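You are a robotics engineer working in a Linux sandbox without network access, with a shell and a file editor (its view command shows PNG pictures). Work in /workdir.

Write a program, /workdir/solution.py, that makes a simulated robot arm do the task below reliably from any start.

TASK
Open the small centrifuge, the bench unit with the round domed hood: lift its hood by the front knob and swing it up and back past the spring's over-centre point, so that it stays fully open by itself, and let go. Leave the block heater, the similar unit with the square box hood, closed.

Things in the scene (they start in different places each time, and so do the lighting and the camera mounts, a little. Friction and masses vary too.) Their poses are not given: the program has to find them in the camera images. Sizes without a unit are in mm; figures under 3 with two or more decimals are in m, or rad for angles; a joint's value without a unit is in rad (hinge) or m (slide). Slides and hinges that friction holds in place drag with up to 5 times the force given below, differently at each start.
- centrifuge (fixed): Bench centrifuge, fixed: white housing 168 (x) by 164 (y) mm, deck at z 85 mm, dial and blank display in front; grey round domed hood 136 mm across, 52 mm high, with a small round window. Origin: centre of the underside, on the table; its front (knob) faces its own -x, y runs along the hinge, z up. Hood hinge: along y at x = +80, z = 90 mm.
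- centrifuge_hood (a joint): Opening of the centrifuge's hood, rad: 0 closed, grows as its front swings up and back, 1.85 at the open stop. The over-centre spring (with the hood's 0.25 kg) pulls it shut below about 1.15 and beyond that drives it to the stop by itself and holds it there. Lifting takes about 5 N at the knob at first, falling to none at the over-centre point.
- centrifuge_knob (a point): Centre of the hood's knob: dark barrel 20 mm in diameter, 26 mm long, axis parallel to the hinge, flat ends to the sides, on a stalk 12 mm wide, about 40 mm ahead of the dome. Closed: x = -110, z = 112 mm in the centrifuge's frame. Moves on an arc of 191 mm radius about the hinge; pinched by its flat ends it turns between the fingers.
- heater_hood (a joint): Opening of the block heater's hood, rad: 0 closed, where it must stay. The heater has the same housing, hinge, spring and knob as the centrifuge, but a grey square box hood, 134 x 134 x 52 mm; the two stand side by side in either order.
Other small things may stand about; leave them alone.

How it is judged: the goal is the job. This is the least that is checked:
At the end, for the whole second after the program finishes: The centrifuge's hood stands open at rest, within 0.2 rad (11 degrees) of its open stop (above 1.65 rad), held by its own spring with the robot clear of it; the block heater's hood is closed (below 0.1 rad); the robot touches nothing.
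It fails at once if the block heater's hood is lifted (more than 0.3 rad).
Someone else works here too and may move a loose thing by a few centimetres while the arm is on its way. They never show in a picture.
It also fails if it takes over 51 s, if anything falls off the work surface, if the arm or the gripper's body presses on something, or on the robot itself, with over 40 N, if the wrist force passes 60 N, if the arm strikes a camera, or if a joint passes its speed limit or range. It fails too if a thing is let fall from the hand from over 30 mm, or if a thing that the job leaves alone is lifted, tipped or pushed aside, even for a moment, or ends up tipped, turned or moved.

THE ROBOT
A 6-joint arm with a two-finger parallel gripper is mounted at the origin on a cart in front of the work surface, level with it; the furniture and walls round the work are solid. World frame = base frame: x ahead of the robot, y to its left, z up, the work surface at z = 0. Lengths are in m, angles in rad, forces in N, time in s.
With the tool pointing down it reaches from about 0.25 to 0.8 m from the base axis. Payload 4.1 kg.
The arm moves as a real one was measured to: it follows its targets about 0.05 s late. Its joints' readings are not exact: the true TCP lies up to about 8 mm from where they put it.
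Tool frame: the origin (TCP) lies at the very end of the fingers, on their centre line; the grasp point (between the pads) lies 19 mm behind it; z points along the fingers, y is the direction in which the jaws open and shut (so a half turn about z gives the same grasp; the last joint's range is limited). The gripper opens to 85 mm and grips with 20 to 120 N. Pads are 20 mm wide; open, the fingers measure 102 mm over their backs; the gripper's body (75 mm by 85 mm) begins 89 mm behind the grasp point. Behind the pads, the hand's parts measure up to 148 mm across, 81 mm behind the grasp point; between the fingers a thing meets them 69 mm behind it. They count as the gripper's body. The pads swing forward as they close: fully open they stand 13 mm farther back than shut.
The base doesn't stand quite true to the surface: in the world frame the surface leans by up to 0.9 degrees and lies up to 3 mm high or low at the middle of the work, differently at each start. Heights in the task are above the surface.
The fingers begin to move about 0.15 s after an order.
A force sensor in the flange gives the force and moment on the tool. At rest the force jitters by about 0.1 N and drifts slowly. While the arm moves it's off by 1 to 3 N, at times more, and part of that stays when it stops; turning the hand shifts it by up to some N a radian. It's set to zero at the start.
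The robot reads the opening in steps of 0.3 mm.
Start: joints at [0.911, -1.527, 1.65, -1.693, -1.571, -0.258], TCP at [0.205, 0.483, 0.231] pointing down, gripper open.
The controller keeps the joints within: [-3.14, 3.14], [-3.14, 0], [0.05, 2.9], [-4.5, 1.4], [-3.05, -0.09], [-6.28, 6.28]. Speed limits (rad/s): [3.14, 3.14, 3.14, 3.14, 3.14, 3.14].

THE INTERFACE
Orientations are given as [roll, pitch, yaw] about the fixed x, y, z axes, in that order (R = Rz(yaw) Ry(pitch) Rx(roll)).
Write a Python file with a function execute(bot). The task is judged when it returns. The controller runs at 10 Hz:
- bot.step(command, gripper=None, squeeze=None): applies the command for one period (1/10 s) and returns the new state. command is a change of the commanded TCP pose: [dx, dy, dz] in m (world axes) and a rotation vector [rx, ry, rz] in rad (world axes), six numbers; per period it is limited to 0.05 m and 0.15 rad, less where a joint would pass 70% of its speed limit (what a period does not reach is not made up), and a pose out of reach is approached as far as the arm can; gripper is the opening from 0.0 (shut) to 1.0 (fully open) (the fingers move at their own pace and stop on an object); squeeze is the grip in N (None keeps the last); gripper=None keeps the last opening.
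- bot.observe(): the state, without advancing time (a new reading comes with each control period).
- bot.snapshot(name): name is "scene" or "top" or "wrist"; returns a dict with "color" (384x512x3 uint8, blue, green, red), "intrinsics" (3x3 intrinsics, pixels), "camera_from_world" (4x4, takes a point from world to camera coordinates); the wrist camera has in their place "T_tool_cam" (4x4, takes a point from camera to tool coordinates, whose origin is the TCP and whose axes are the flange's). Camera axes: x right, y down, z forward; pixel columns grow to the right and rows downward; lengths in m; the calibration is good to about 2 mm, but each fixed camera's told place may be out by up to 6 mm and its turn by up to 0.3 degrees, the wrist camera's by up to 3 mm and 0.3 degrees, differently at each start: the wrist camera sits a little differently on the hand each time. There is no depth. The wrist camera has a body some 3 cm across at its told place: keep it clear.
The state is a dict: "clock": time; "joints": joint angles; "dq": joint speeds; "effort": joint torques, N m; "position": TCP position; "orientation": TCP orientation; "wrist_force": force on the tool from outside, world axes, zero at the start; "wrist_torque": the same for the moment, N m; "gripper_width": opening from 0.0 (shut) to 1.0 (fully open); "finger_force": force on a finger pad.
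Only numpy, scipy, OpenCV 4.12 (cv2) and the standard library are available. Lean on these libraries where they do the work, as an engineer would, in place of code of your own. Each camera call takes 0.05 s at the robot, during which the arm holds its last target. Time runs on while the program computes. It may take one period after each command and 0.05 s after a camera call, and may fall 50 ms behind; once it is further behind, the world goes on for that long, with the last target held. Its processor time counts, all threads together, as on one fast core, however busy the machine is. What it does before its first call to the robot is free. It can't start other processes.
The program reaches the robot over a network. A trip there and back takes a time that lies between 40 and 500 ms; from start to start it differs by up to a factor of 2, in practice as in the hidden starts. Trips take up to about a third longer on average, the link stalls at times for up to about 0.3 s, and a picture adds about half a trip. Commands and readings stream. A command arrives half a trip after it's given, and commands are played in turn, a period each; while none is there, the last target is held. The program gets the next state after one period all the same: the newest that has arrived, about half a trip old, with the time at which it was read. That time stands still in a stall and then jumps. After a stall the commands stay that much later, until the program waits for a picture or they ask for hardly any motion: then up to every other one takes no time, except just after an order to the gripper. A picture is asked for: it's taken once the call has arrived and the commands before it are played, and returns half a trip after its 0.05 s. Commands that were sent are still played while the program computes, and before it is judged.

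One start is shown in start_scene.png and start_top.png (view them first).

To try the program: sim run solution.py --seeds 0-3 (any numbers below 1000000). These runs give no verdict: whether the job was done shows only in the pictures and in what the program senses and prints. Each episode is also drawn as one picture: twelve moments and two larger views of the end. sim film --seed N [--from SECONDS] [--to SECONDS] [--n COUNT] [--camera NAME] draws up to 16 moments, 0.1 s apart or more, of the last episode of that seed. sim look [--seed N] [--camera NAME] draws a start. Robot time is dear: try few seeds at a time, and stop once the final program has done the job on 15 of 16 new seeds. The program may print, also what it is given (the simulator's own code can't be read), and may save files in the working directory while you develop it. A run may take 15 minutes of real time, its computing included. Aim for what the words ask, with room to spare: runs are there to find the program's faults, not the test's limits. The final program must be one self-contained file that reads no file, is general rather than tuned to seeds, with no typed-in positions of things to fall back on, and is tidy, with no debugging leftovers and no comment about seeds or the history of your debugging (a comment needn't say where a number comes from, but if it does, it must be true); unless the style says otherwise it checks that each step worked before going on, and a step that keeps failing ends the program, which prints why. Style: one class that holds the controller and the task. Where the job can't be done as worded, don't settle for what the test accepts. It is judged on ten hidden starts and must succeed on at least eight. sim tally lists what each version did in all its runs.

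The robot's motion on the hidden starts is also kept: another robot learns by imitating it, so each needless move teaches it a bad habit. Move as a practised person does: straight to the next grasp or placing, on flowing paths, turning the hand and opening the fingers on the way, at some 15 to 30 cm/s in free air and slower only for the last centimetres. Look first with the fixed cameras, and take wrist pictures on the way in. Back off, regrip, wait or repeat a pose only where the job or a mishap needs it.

View /workdir/start_scene.png

View /workdir/start_top.png

```bash
cd /workdir; ls -la; sim --help; sim run --help; sim look --help; sim film --help; nproc; python3 -V
```

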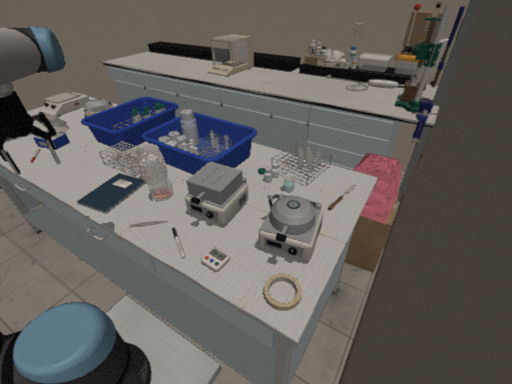

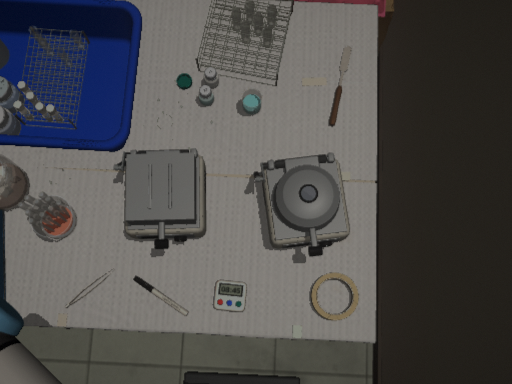

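```text
total 576
drwxr-xr-x  3 agent agent   4096 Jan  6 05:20 .
drwxr-xr-x 23 root  root    4096 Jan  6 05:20 ..
drwxr-xr-x  2 agent agent   4096 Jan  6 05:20 pics
-rw-r--r--  1 agent agent 330486 Jan  1  1970 start_scene.png
-rw-r--r--  1 agent agent 244832 Jan  1  1970 start_top.png
usage: sim [-h] {run,look,film,tally} ...

positional arguments:
  {run,look,film,tally}

options:
  -h, --help            show this help message and exit
usage: sim run [-h] [--seeds SEEDS] [--film] program

positional arguments:
  program

options:
  -h, --help     show this help message and exit
  --seeds SEEDS
  --film
usage: sim look [-h] [--seed SEED] [--camera CAMERA]

options:
  -h, --help       show this help message and exit
  --seed SEED
  --camera CAMERA
usage: sim film [-h] [--seed SEED] [--from START] [--to STOP] [--n N]
                [--camera CAMERA]

options:
  -h, --help       show this help message and exit
  --seed SEED
  --from START
  --to STOP
  --n N
  --camera CAMERA
4
Python 3.13.15
```

```bash
cd /workdir; for s in 0 1 2 3 4 5; do sim look --seed $s --camera top; done; sim look --seed 0; sim look --seed 0 --camera wrist; ls -la . pics
```

```text
picture: /workdir/pics/look_1.png
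picture: /workdir/pics/look_2.png
picture: /workdir/pics/look_3.png
picture: /workdir/pics/look_4.png
picture: /workdir/pics/look_5.png
picture: /workdir/pics/look_6.png
picture: /workdir/pics/look_7.png
picture: /workdir/pics/look_8.png
.:
total 576
drwxr-xr-x  3 agent agent   4096 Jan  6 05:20 .
drwxr-xr-x 23 root  root    4096 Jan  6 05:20 ..
drwxr-xr-x  2 agent agent   4096 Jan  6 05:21 pics
-rw-r--r--  1 agent agent 330486 Jan  1  1970 start_scene.png
-rw-r--r--  1 agent agent 244832 Jan  1  1970 start_top.png

pics:
total 2068
drwxr-xr-x 2 agent agent   4096 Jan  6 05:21 .
drwxr-xr-x 3 agent agent   4096 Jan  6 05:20 ..
-rw-r--r-- 1 agent agent 247007 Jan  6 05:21 look_1.png
-rw-r--r-- 1 agent agent 242233 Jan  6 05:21 look_2.png
-rw-r--r-- 1 agent agent 248563 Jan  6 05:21 look_3.png
-rw-r--r-- 1 agent agent 246887 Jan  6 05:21 look_4.png
-rw-r--r-- 1 agent agent 238990 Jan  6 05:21 look_5.png
-rw-r--r-- 1 agent agent 245927 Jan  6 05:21 look_6.png
-rw-r--r-- 1 agent agent 323973 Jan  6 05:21 look_7.png
-rw-r--r-- 1 agent agent 294350 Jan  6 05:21 look_8.png
```

```bash
cd /workdir; python3 -c "
import cv2,numpy as np
I=[cv2.imread(f'pics/look_{i}.png') for i in range(1,9)]
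print([i.shape for i in I])
cv2.imwrite('m.png',np.vstack([np.hstack(I[:3]),np.hstack(I[3:6]),np.hstack(I[6:]+[I[0]*0])]))"
```

View /workdir/m.png

```text
[(384, 512, 3), (384, 512, 3), (384, 512, 3), (384, 512, 3), (384, 512, 3), (384, 512, 3), (384, 512, 3), (384, 512, 3)]
```

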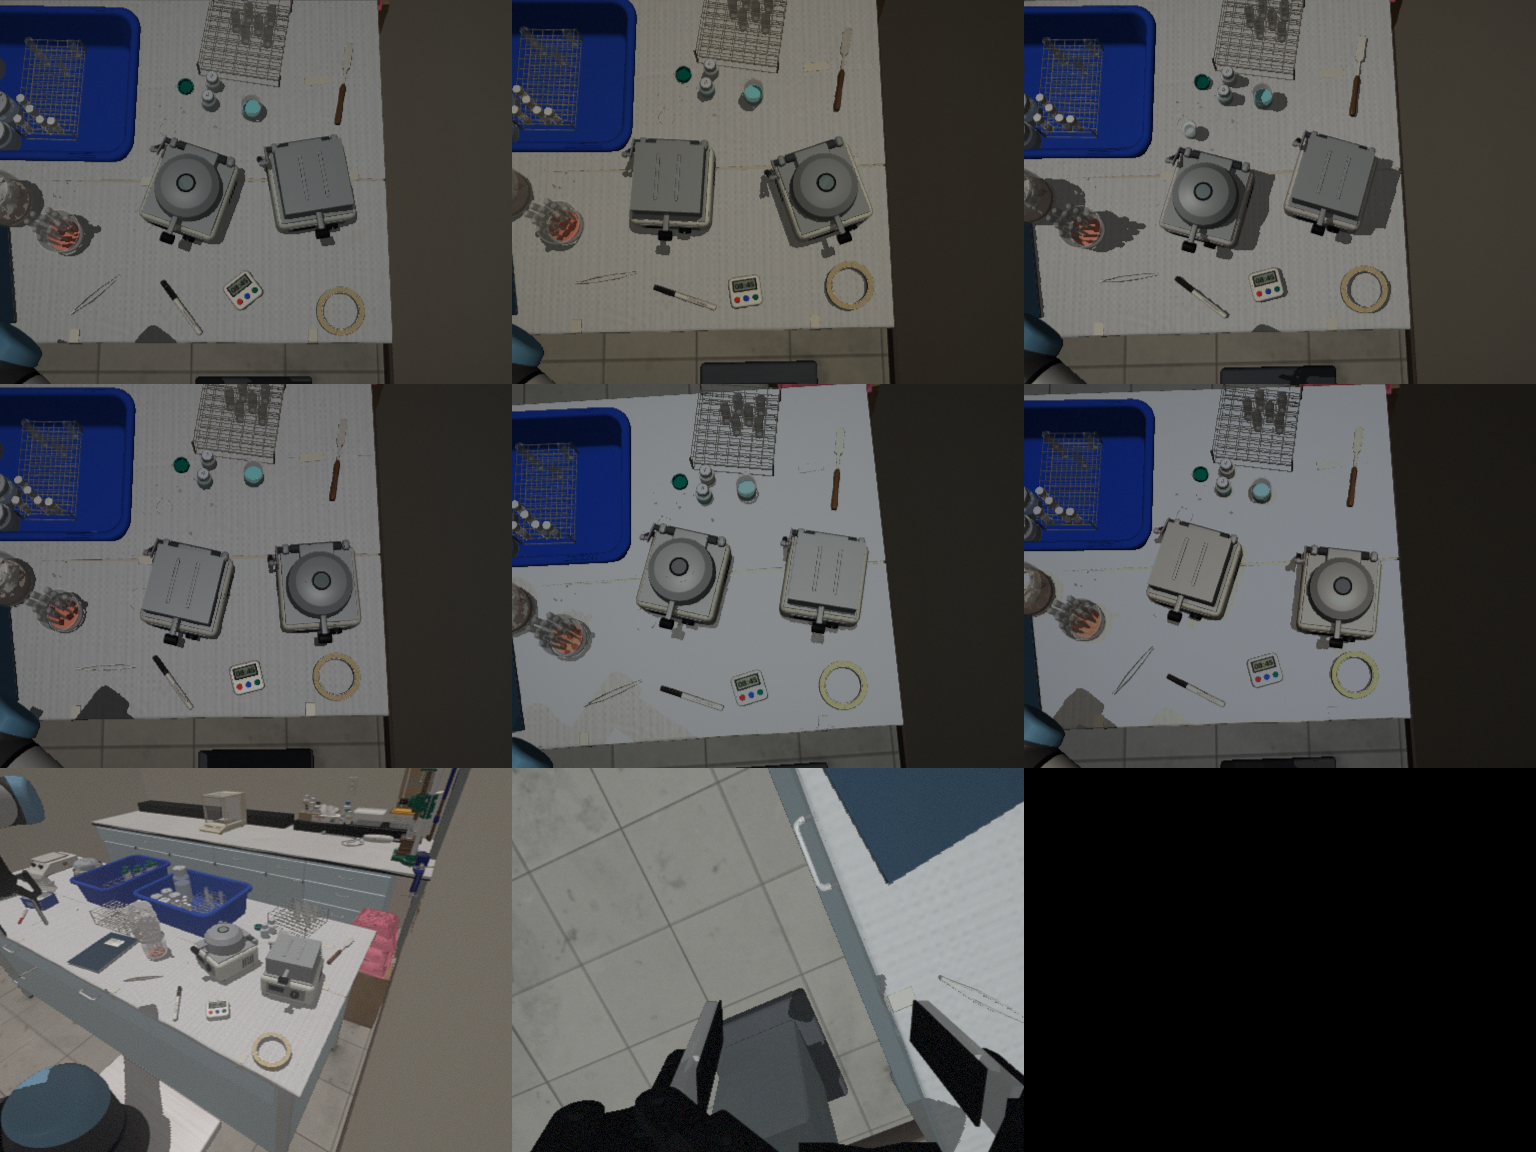

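```bash
cd /workdir; mkdir -p d; cat > probe.py <<'E'
import numpy as np, pickle, time
def execute(bot):
    s=bot.observe(); print(s)
    out={'s':s}
    for n in ('top','scene','wrist'):
        out[n]=bot.snapshot(n); print(n,{k:v for k,v in out[n].items() if k!='color'}, bot.observe()['clock'])
    pickle.dump(out,open('d/probe_%d.pkl'%int(time.time()*1000),'wb'))
E
sim run probe.py --seeds 0-2; ls d; sim tally
```

```text
seed 0: ran (1.8 s)
  peaks (forces smoothed over 0.04 s; joint_speed as a share of its limit): {'wrist_N': 0.02, 'joint_speed': 0.0}
  printed:
    {'clock': 0.0, 'joints': array([ 0.910896, -1.527096,  1.649604, -1.6932  , -1.5708  , -0.258108]), 'dq': array([ 5.82968645e-04, -1.79336309e-06, -4.64188591e-04, -4.51021843e-04,
           -4.30776360e-04, -1.29980520e-04]), 'effort': array([-2.32938935e-02, -2.51781564e+01, -2.29692370e+01, -2.54430412e+00,
           -8.98230598e-03,  7.75513337e-03]), 'position': array([0.20530981, 0.48317481, 0.23115472]), 'orientation': array([-3.14156958e+00,  1.01808525e-04,  1.16900400e+00]), 'wrist_force': array([0., 0., 0.]), 'wrist_torque': array([-4.79077816e-05, -6.74077792e-04,  4.07756667e-04]), 'finger_force': 0.0, 'gripper_width': 1.0}
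    top {'intrinsics': array([[654.86470471,   0.        , 252.70664302],
           [  0.        , 654.86470471, 193.79334737],
           [  0.        ,   0.        ,   1.        ]]), 'camera_from_world': array([[-0.00425983, -0.99996473, -0.00723872,  0.00527886],
           [-0.97729216,  0.0056966 , -0.2118197 ,  0.57995339],
           [ 0.21185347,  0.00617203, -0.97728195,  1.28632945],
           [ 0.        ,  0.        ,  0.        ,  1.        ]])} 0.1333
    scene {'intrinsics': array([[272.05531861,   0.        , 260.02412971],
           [  0.        , 272.05531861, 194.34054321],
           [  0.        ,   0.        ,   1.        ]]), 'camera_from_world': array([[ 0.5004665 , -0.86509609, -0.03379395, -0.29481112],
           [-0.55996051, -0.29367894, -0.77472376,  0.36915449],
           [ 0.66028592,  0.40664657, -0.63139612,  0.54137519],
           [ 0.        ,  0.        ,  0.        ,  1.        ]])} 0.2667
    wrist {'intrinsics': array([[411.818623  ,   0.        , 256.43225313],
           [  0.        , 411.818623  , 188.50509054],
           [  0.        ,   0.        ,   1.        ]]), 'T_tool_cam': array([[ 3.77345360e-04, -9.71456695e-01, -2.37216669e-01,
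             7.06442945e-02],
           [ 9.99998850e-01,  7.15016440e-04, -1.33743797e-03,
            -2.08879209e-02],
           [ 1.46887689e-03, -2.37215892e-01,  9.71455847e-01,
            -1.88896355e-01],
           [ 0.00000000e+00,  0.00000000e+00,  0.00000000e+00,
             1.00000000e+00]])} 0.4667
seed 1: ran (1.75 s)
  peaks (forces smoothed over 0.04 s; joint_speed as a share of its limit): {'wrist_N': 0.02, 'joint_speed': 0.0}
  printed:
    {'clock': 0.0, 'joints': array([ 0.910896, -1.527096,  1.649604, -1.6932  , -1.5708  , -0.258096]), 'dq': array([-4.38700102e-05,  3.02364681e-04, -7.48214652e-04,  5.34882973e-04,
            1.53334713e-04,  9.28529602e-04]), 'effort': array([-3.55022486e-01, -2.45984784e+01, -2.30182531e+01, -2.56576866e+00,
            5.85121072e-03,  1.81323388e-02]), 'position': array([0.20530981, 0.48317481, 0.23115472]), 'orientation': array([-3.14156958e+00,  1.01808801e-04,  1.16899200e+00]), 'wrist_force': array([0., 0., 0.]), 'wrist_torque': array([0.00781295, 0.00520833, 0.002944  ]), 'finger_force': 0.0, 'gripper_width': 1.0}
    top {'intrinsics': array([[654.86470471,   0.        , 252.70664302],
           [  0.        , 654.86470471, 193.79334737],
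           [  0.        ,   0.        ,   1.        ]]), 'camera_from_world': array([[-0.01893333, -0.99981166,  0.00426412, -0.00398698],
           [-0.98422254,  0.01788738, -0.1760285 ,  0.54811835],
           [ 0.17591908, -0.00752965, -0.98437583,  1.29955329],
           [ 0.        ,  0.        ,  0.        ,  1.        ]])} 0.125
    scene {'intrinsics': array([[272.05531861,   0.        , 260.02412971],
           [  0.        , 272.05531861, 194.34054321],
           [  0.        ,   0.        ,   1.        ]]), 'camera_from_world': array([[ 0.51241191, -0.8586855 , -0.00965604, -0.29875173],
           [-0.54918298, -0.31903356, -0.77240898,  0.38667506],
           [ 0.6601758 ,  0.40109449, -0.63505206,  0.52241268],
           [ 0.        ,  0.        ,  0.        ,  1.        ]])} 0.275
    wrist {'intrinsics': array([[411.818623  ,   0.        , 256.43225313],
           [  0.        , 411.818623  , 188.50509054],
           [  0.        ,   0.        ,   1.        ]]), 'T_tool_cam': array([[ 3.77345360e-04, -9.71456695e-01, -2.37216669e-01,
             7.06441812e-02],
           [ 9.99998850e-01,  7.15016440e-04, -1.33743797e-03,
            -2.08868005e-02],
           [ 1.46887689e-03, -2.37215892e-01,  9.71455847e-01,
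            -1.88896234e-01],
           [ 0.00000000e+00,  0.00000000e+00,  0.00000000e+00,
             1.00000000e+00]])} 0.4167
seed 2: ran (1.92 s)
  peaks (forces smoothed over 0.04 s; joint_speed as a share of its limit): {'wrist_N': 0.02, 'joint_speed': 0.0}
  printed:
    {'clock': 0.0, 'joints': array([ 0.910908, -1.527096,  1.649604, -1.6932  , -1.5708  , -0.258096]), 'dq': array([-0.00041476, -0.00033309, -0.00060534,  0.00094565, -0.0004952 ,
           -0.00092317]), 'effort': array([ 5.72197323e-02, -2.53608610e+01, -2.29550279e+01, -2.53891872e+00,
           -5.52737670e-03, -1.39292870e-02]), 'position': array([0.20530401, 0.48317727, 0.23115472]), 'orientation': array([-3.14156958e+00,  1.01808801e-04,  1.16900400e+00]), 'wrist_force': array([0., 0., 0.]), 'wrist_torque': array([-0.00011994,  0.00113505,  0.00085593]), 'finger_force': 0.0, 'gripper_width': 1.0}
    top {'intrinsics': array([[654.86470471,   0.        , 252.70664302],
           [  0.        , 654.86470471, 193.79334737],
           [  0.        ,   0.        ,   1.        ]]), 'camera_from_world': array([[-0.02449864, -0.99953117, -0.01836462,  0.0052563 ],
           [-0.97748033,  0.02780162, -0.2091872 ,  0.56370544],
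           [ 0.20959969,  0.01282625, -0.97770315,  1.31132876],
           [ 0.        ,  0.        ,  0.        ,  1.        ]])} 0.225
    scene {'intrinsics': array([[272.05531861,   0.        , 260.02412971],
           [  0.        , 272.05531861, 194.34054321],
           [  0.        ,   0.        ,   1.        ]]), 'camera_from_world': array([[ 0.51313656, -0.85828381, -0.00630747, -0.30730416],
           [-0.54425855, -0.31969238, -0.77561551,  0.35844589],
           [ 0.66368178,  0.40142956, -0.63117415,  0.54612974],
           [ 0.        ,  0.        ,  0.        ,  1.        ]])} 0.4
    wrist {'intrinsics': array([[411.818623  ,   0.        , 256.43225313],
           [  0.        , 411.818623  , 188.50509054],
           [  0.        ,   0.        ,   1.        ]]), 'T_tool_cam': array([[ 3.77345360e-04, -9.71456695e-01, -2.37216669e-01,
             7.06447848e-02],
           [ 9.99998850e-01,  7.15016440e-04, -1.33743797e-03,
            -2.08848598e-02],
           [ 1.46887689e-03, -2.37215892e-01,  9.71455847e-01,
            -1.88896410e-01],
           [ 0.00000000e+00,  0.00000000e+00,  0.00000000e+00,
             1.00000000e+00]])} 0.5667
3 run
probe_1799212901101.pkl
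probe_1799212901484.pkl
probe_1799212902258.pkl
version 1, probe.py: 3 runs, on seeds 0-2; peak wrist force 0 N, highest fall 0 mm, largest shift of a thing to be left alone 1 mm
The program as it stands hasn't run.
```

```bash
cd /workdir; cat > v.py <<'E'
import pickle,glob,cv2,numpy as np
rows=[]
for f in sorted(glob.glob('d/probe*')):
    d=pickle.load(open(f,'rb'))
    for n in('top','scene'):
        print(n,np.linalg.inv(d[n]['camera_from_world'])[:3,3])
    a=cv2.resize(d['top']['color'][120:270,120:390],None,fx=4,fy=4,interpolation=cv2.INTER_CUBIC)
    b=cv2.resize(d['scene']['color'][140:260,180:340],None,fx=5,fy=5,interpolation=cv2.INTER_CUBIC)
    rows.append(np.hstack([a,b]))
cv2.imwrite('m.png',cv2.convertScaleAbs(np.vstack(rows),alpha=1.5))
E
python3 v.py
```

View /workdir/m.png

```text
top [ 0.31077874 -0.00400546  1.3757503 ]
scene [ 0.02055509 -0.34270831  0.62754578]
top [ 0.29429303 -0.00596436  1.37999032]
scene [-0.00320739 -0.36677541  0.61785212]
top [ 0.27628565 -0.02723752  1.40010675]
scene [-0.00968011 -0.36839439  0.62078085]
```

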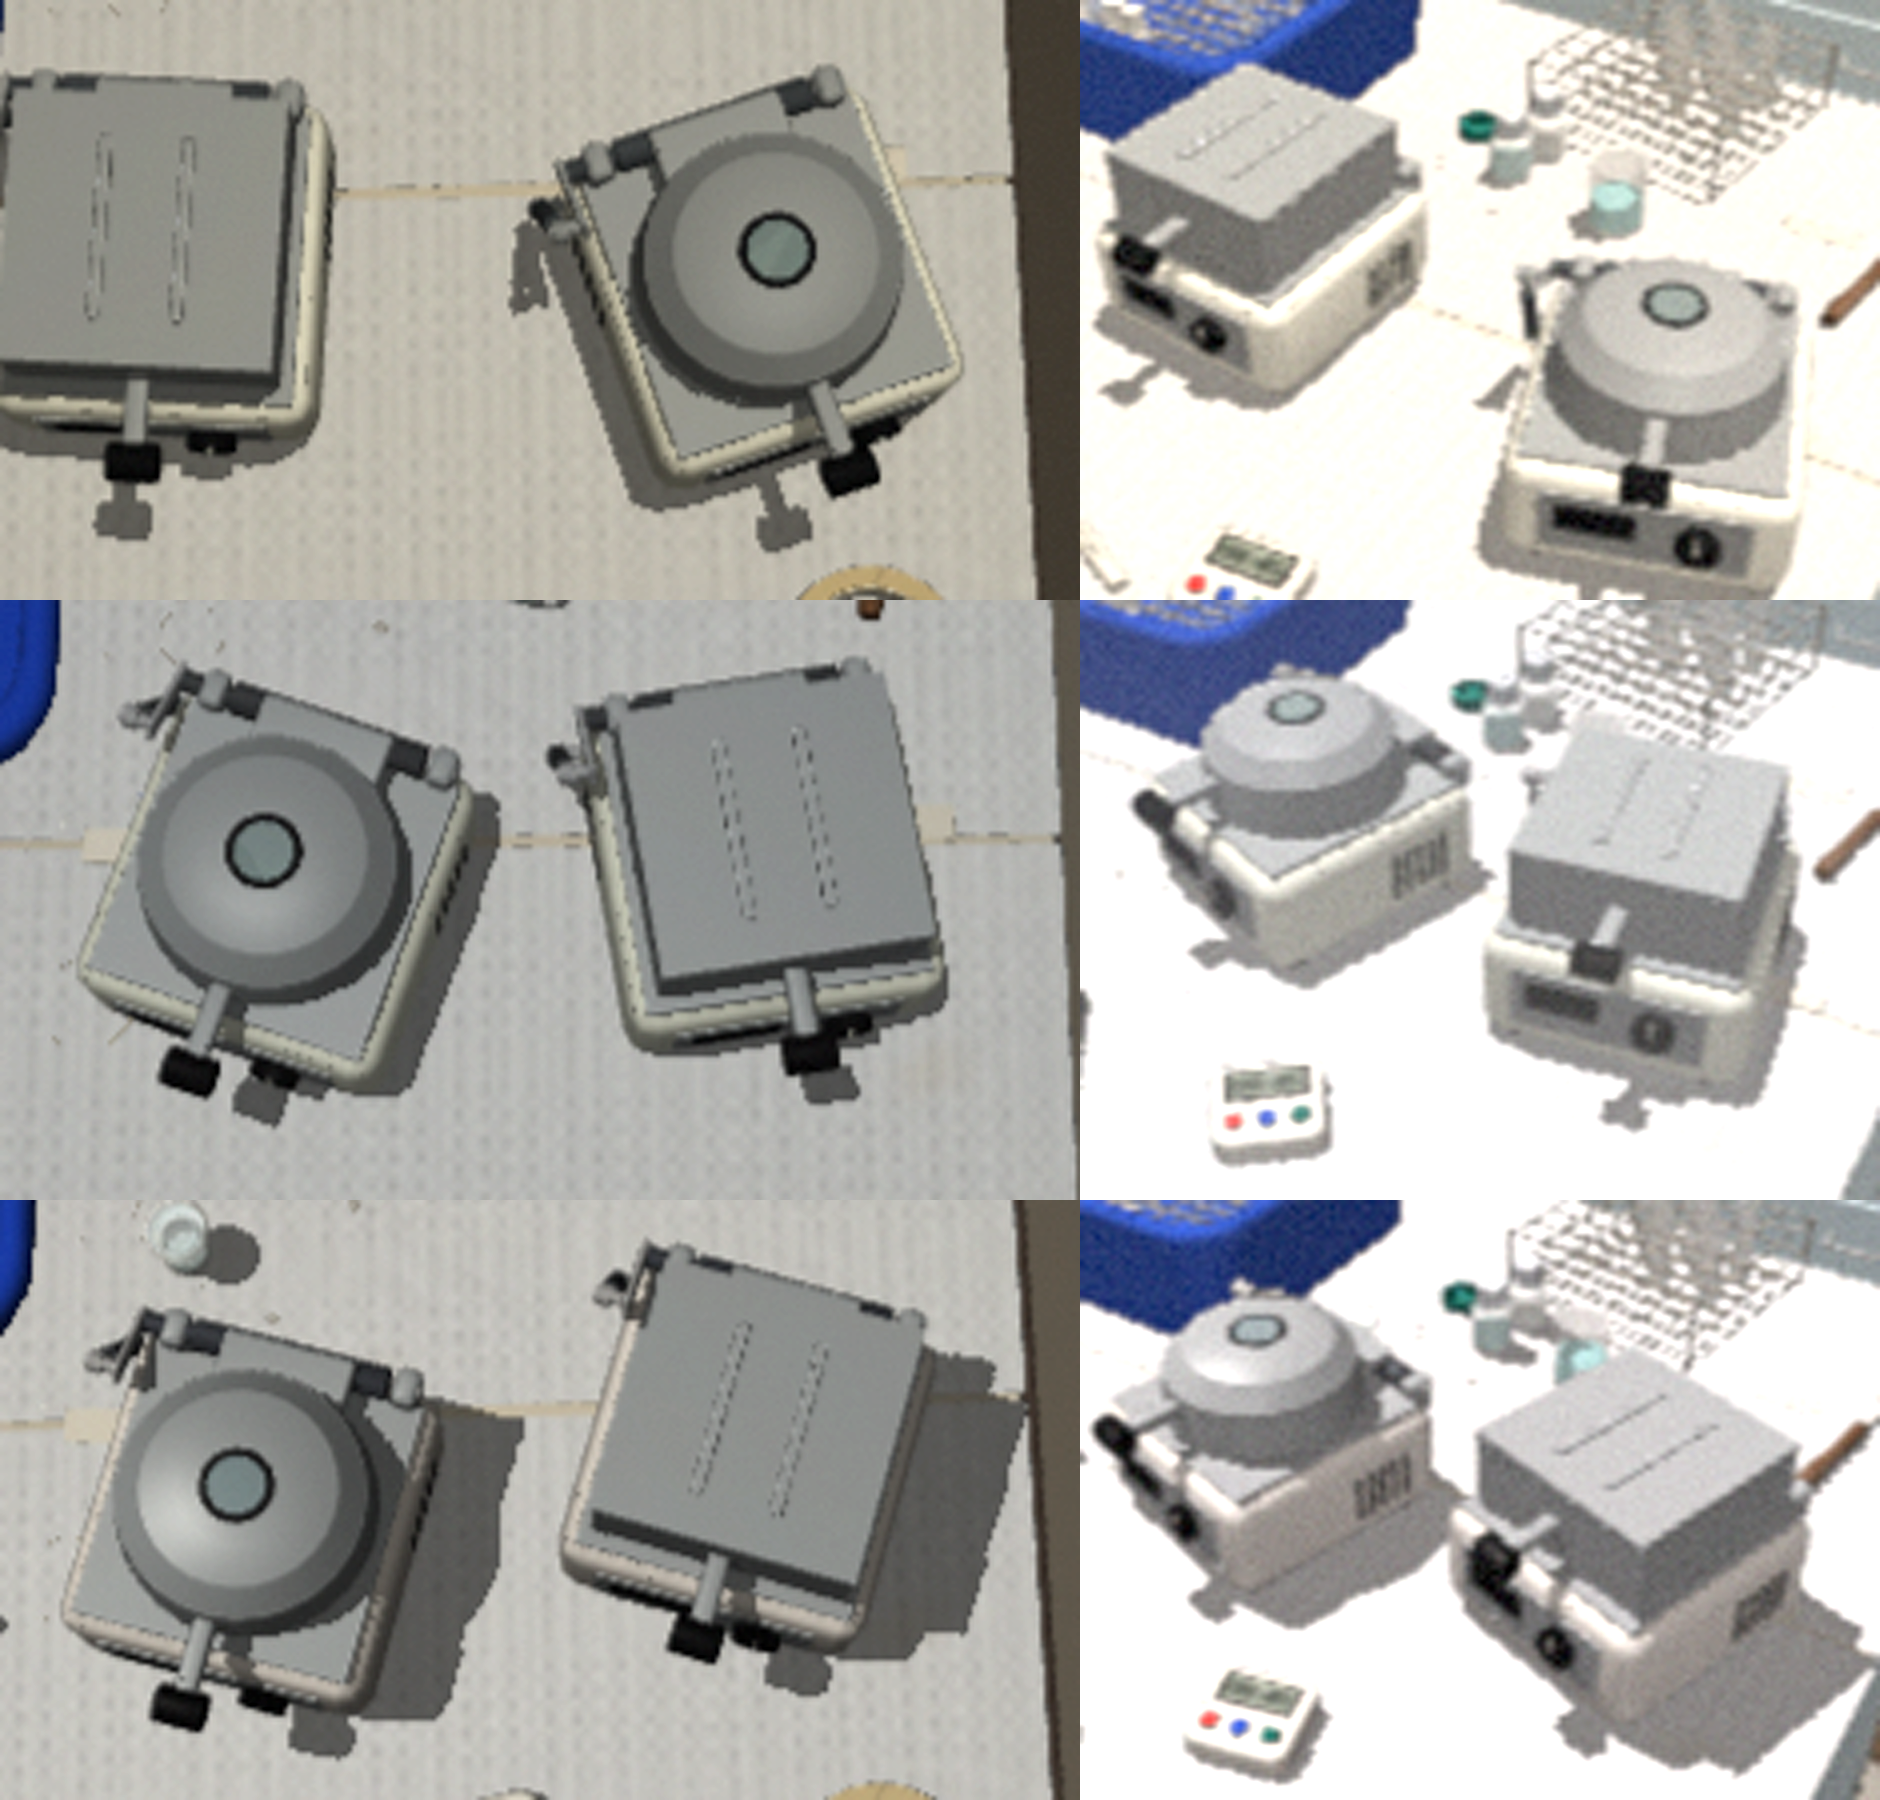

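```bash
cd /workdir; mkdir -p looks; for s in $(seq 0 39); do p=$(sim look --seed $s --camera top | awk '{print $2}'); mv $p looks/top_$s.png; done
python3 -c "
import cv2,numpy as np
I=[cv2.imread(f'looks/top_{i}.png')[70:330,90:410] for i in range(6,36)]
cv2.imwrite('m.png',np.vstack([np.hstack(I[i:i+6]) for i in range(0,30,6)]))"; sim tally
```

View /workdir/m.png

```text
version 1, probe.py: 3 runs, on seeds 0-2; peak wrist force 0 N, highest fall 0 mm, largest shift of a thing to be left alone 1 mm
The program as it stands hasn't run.
```

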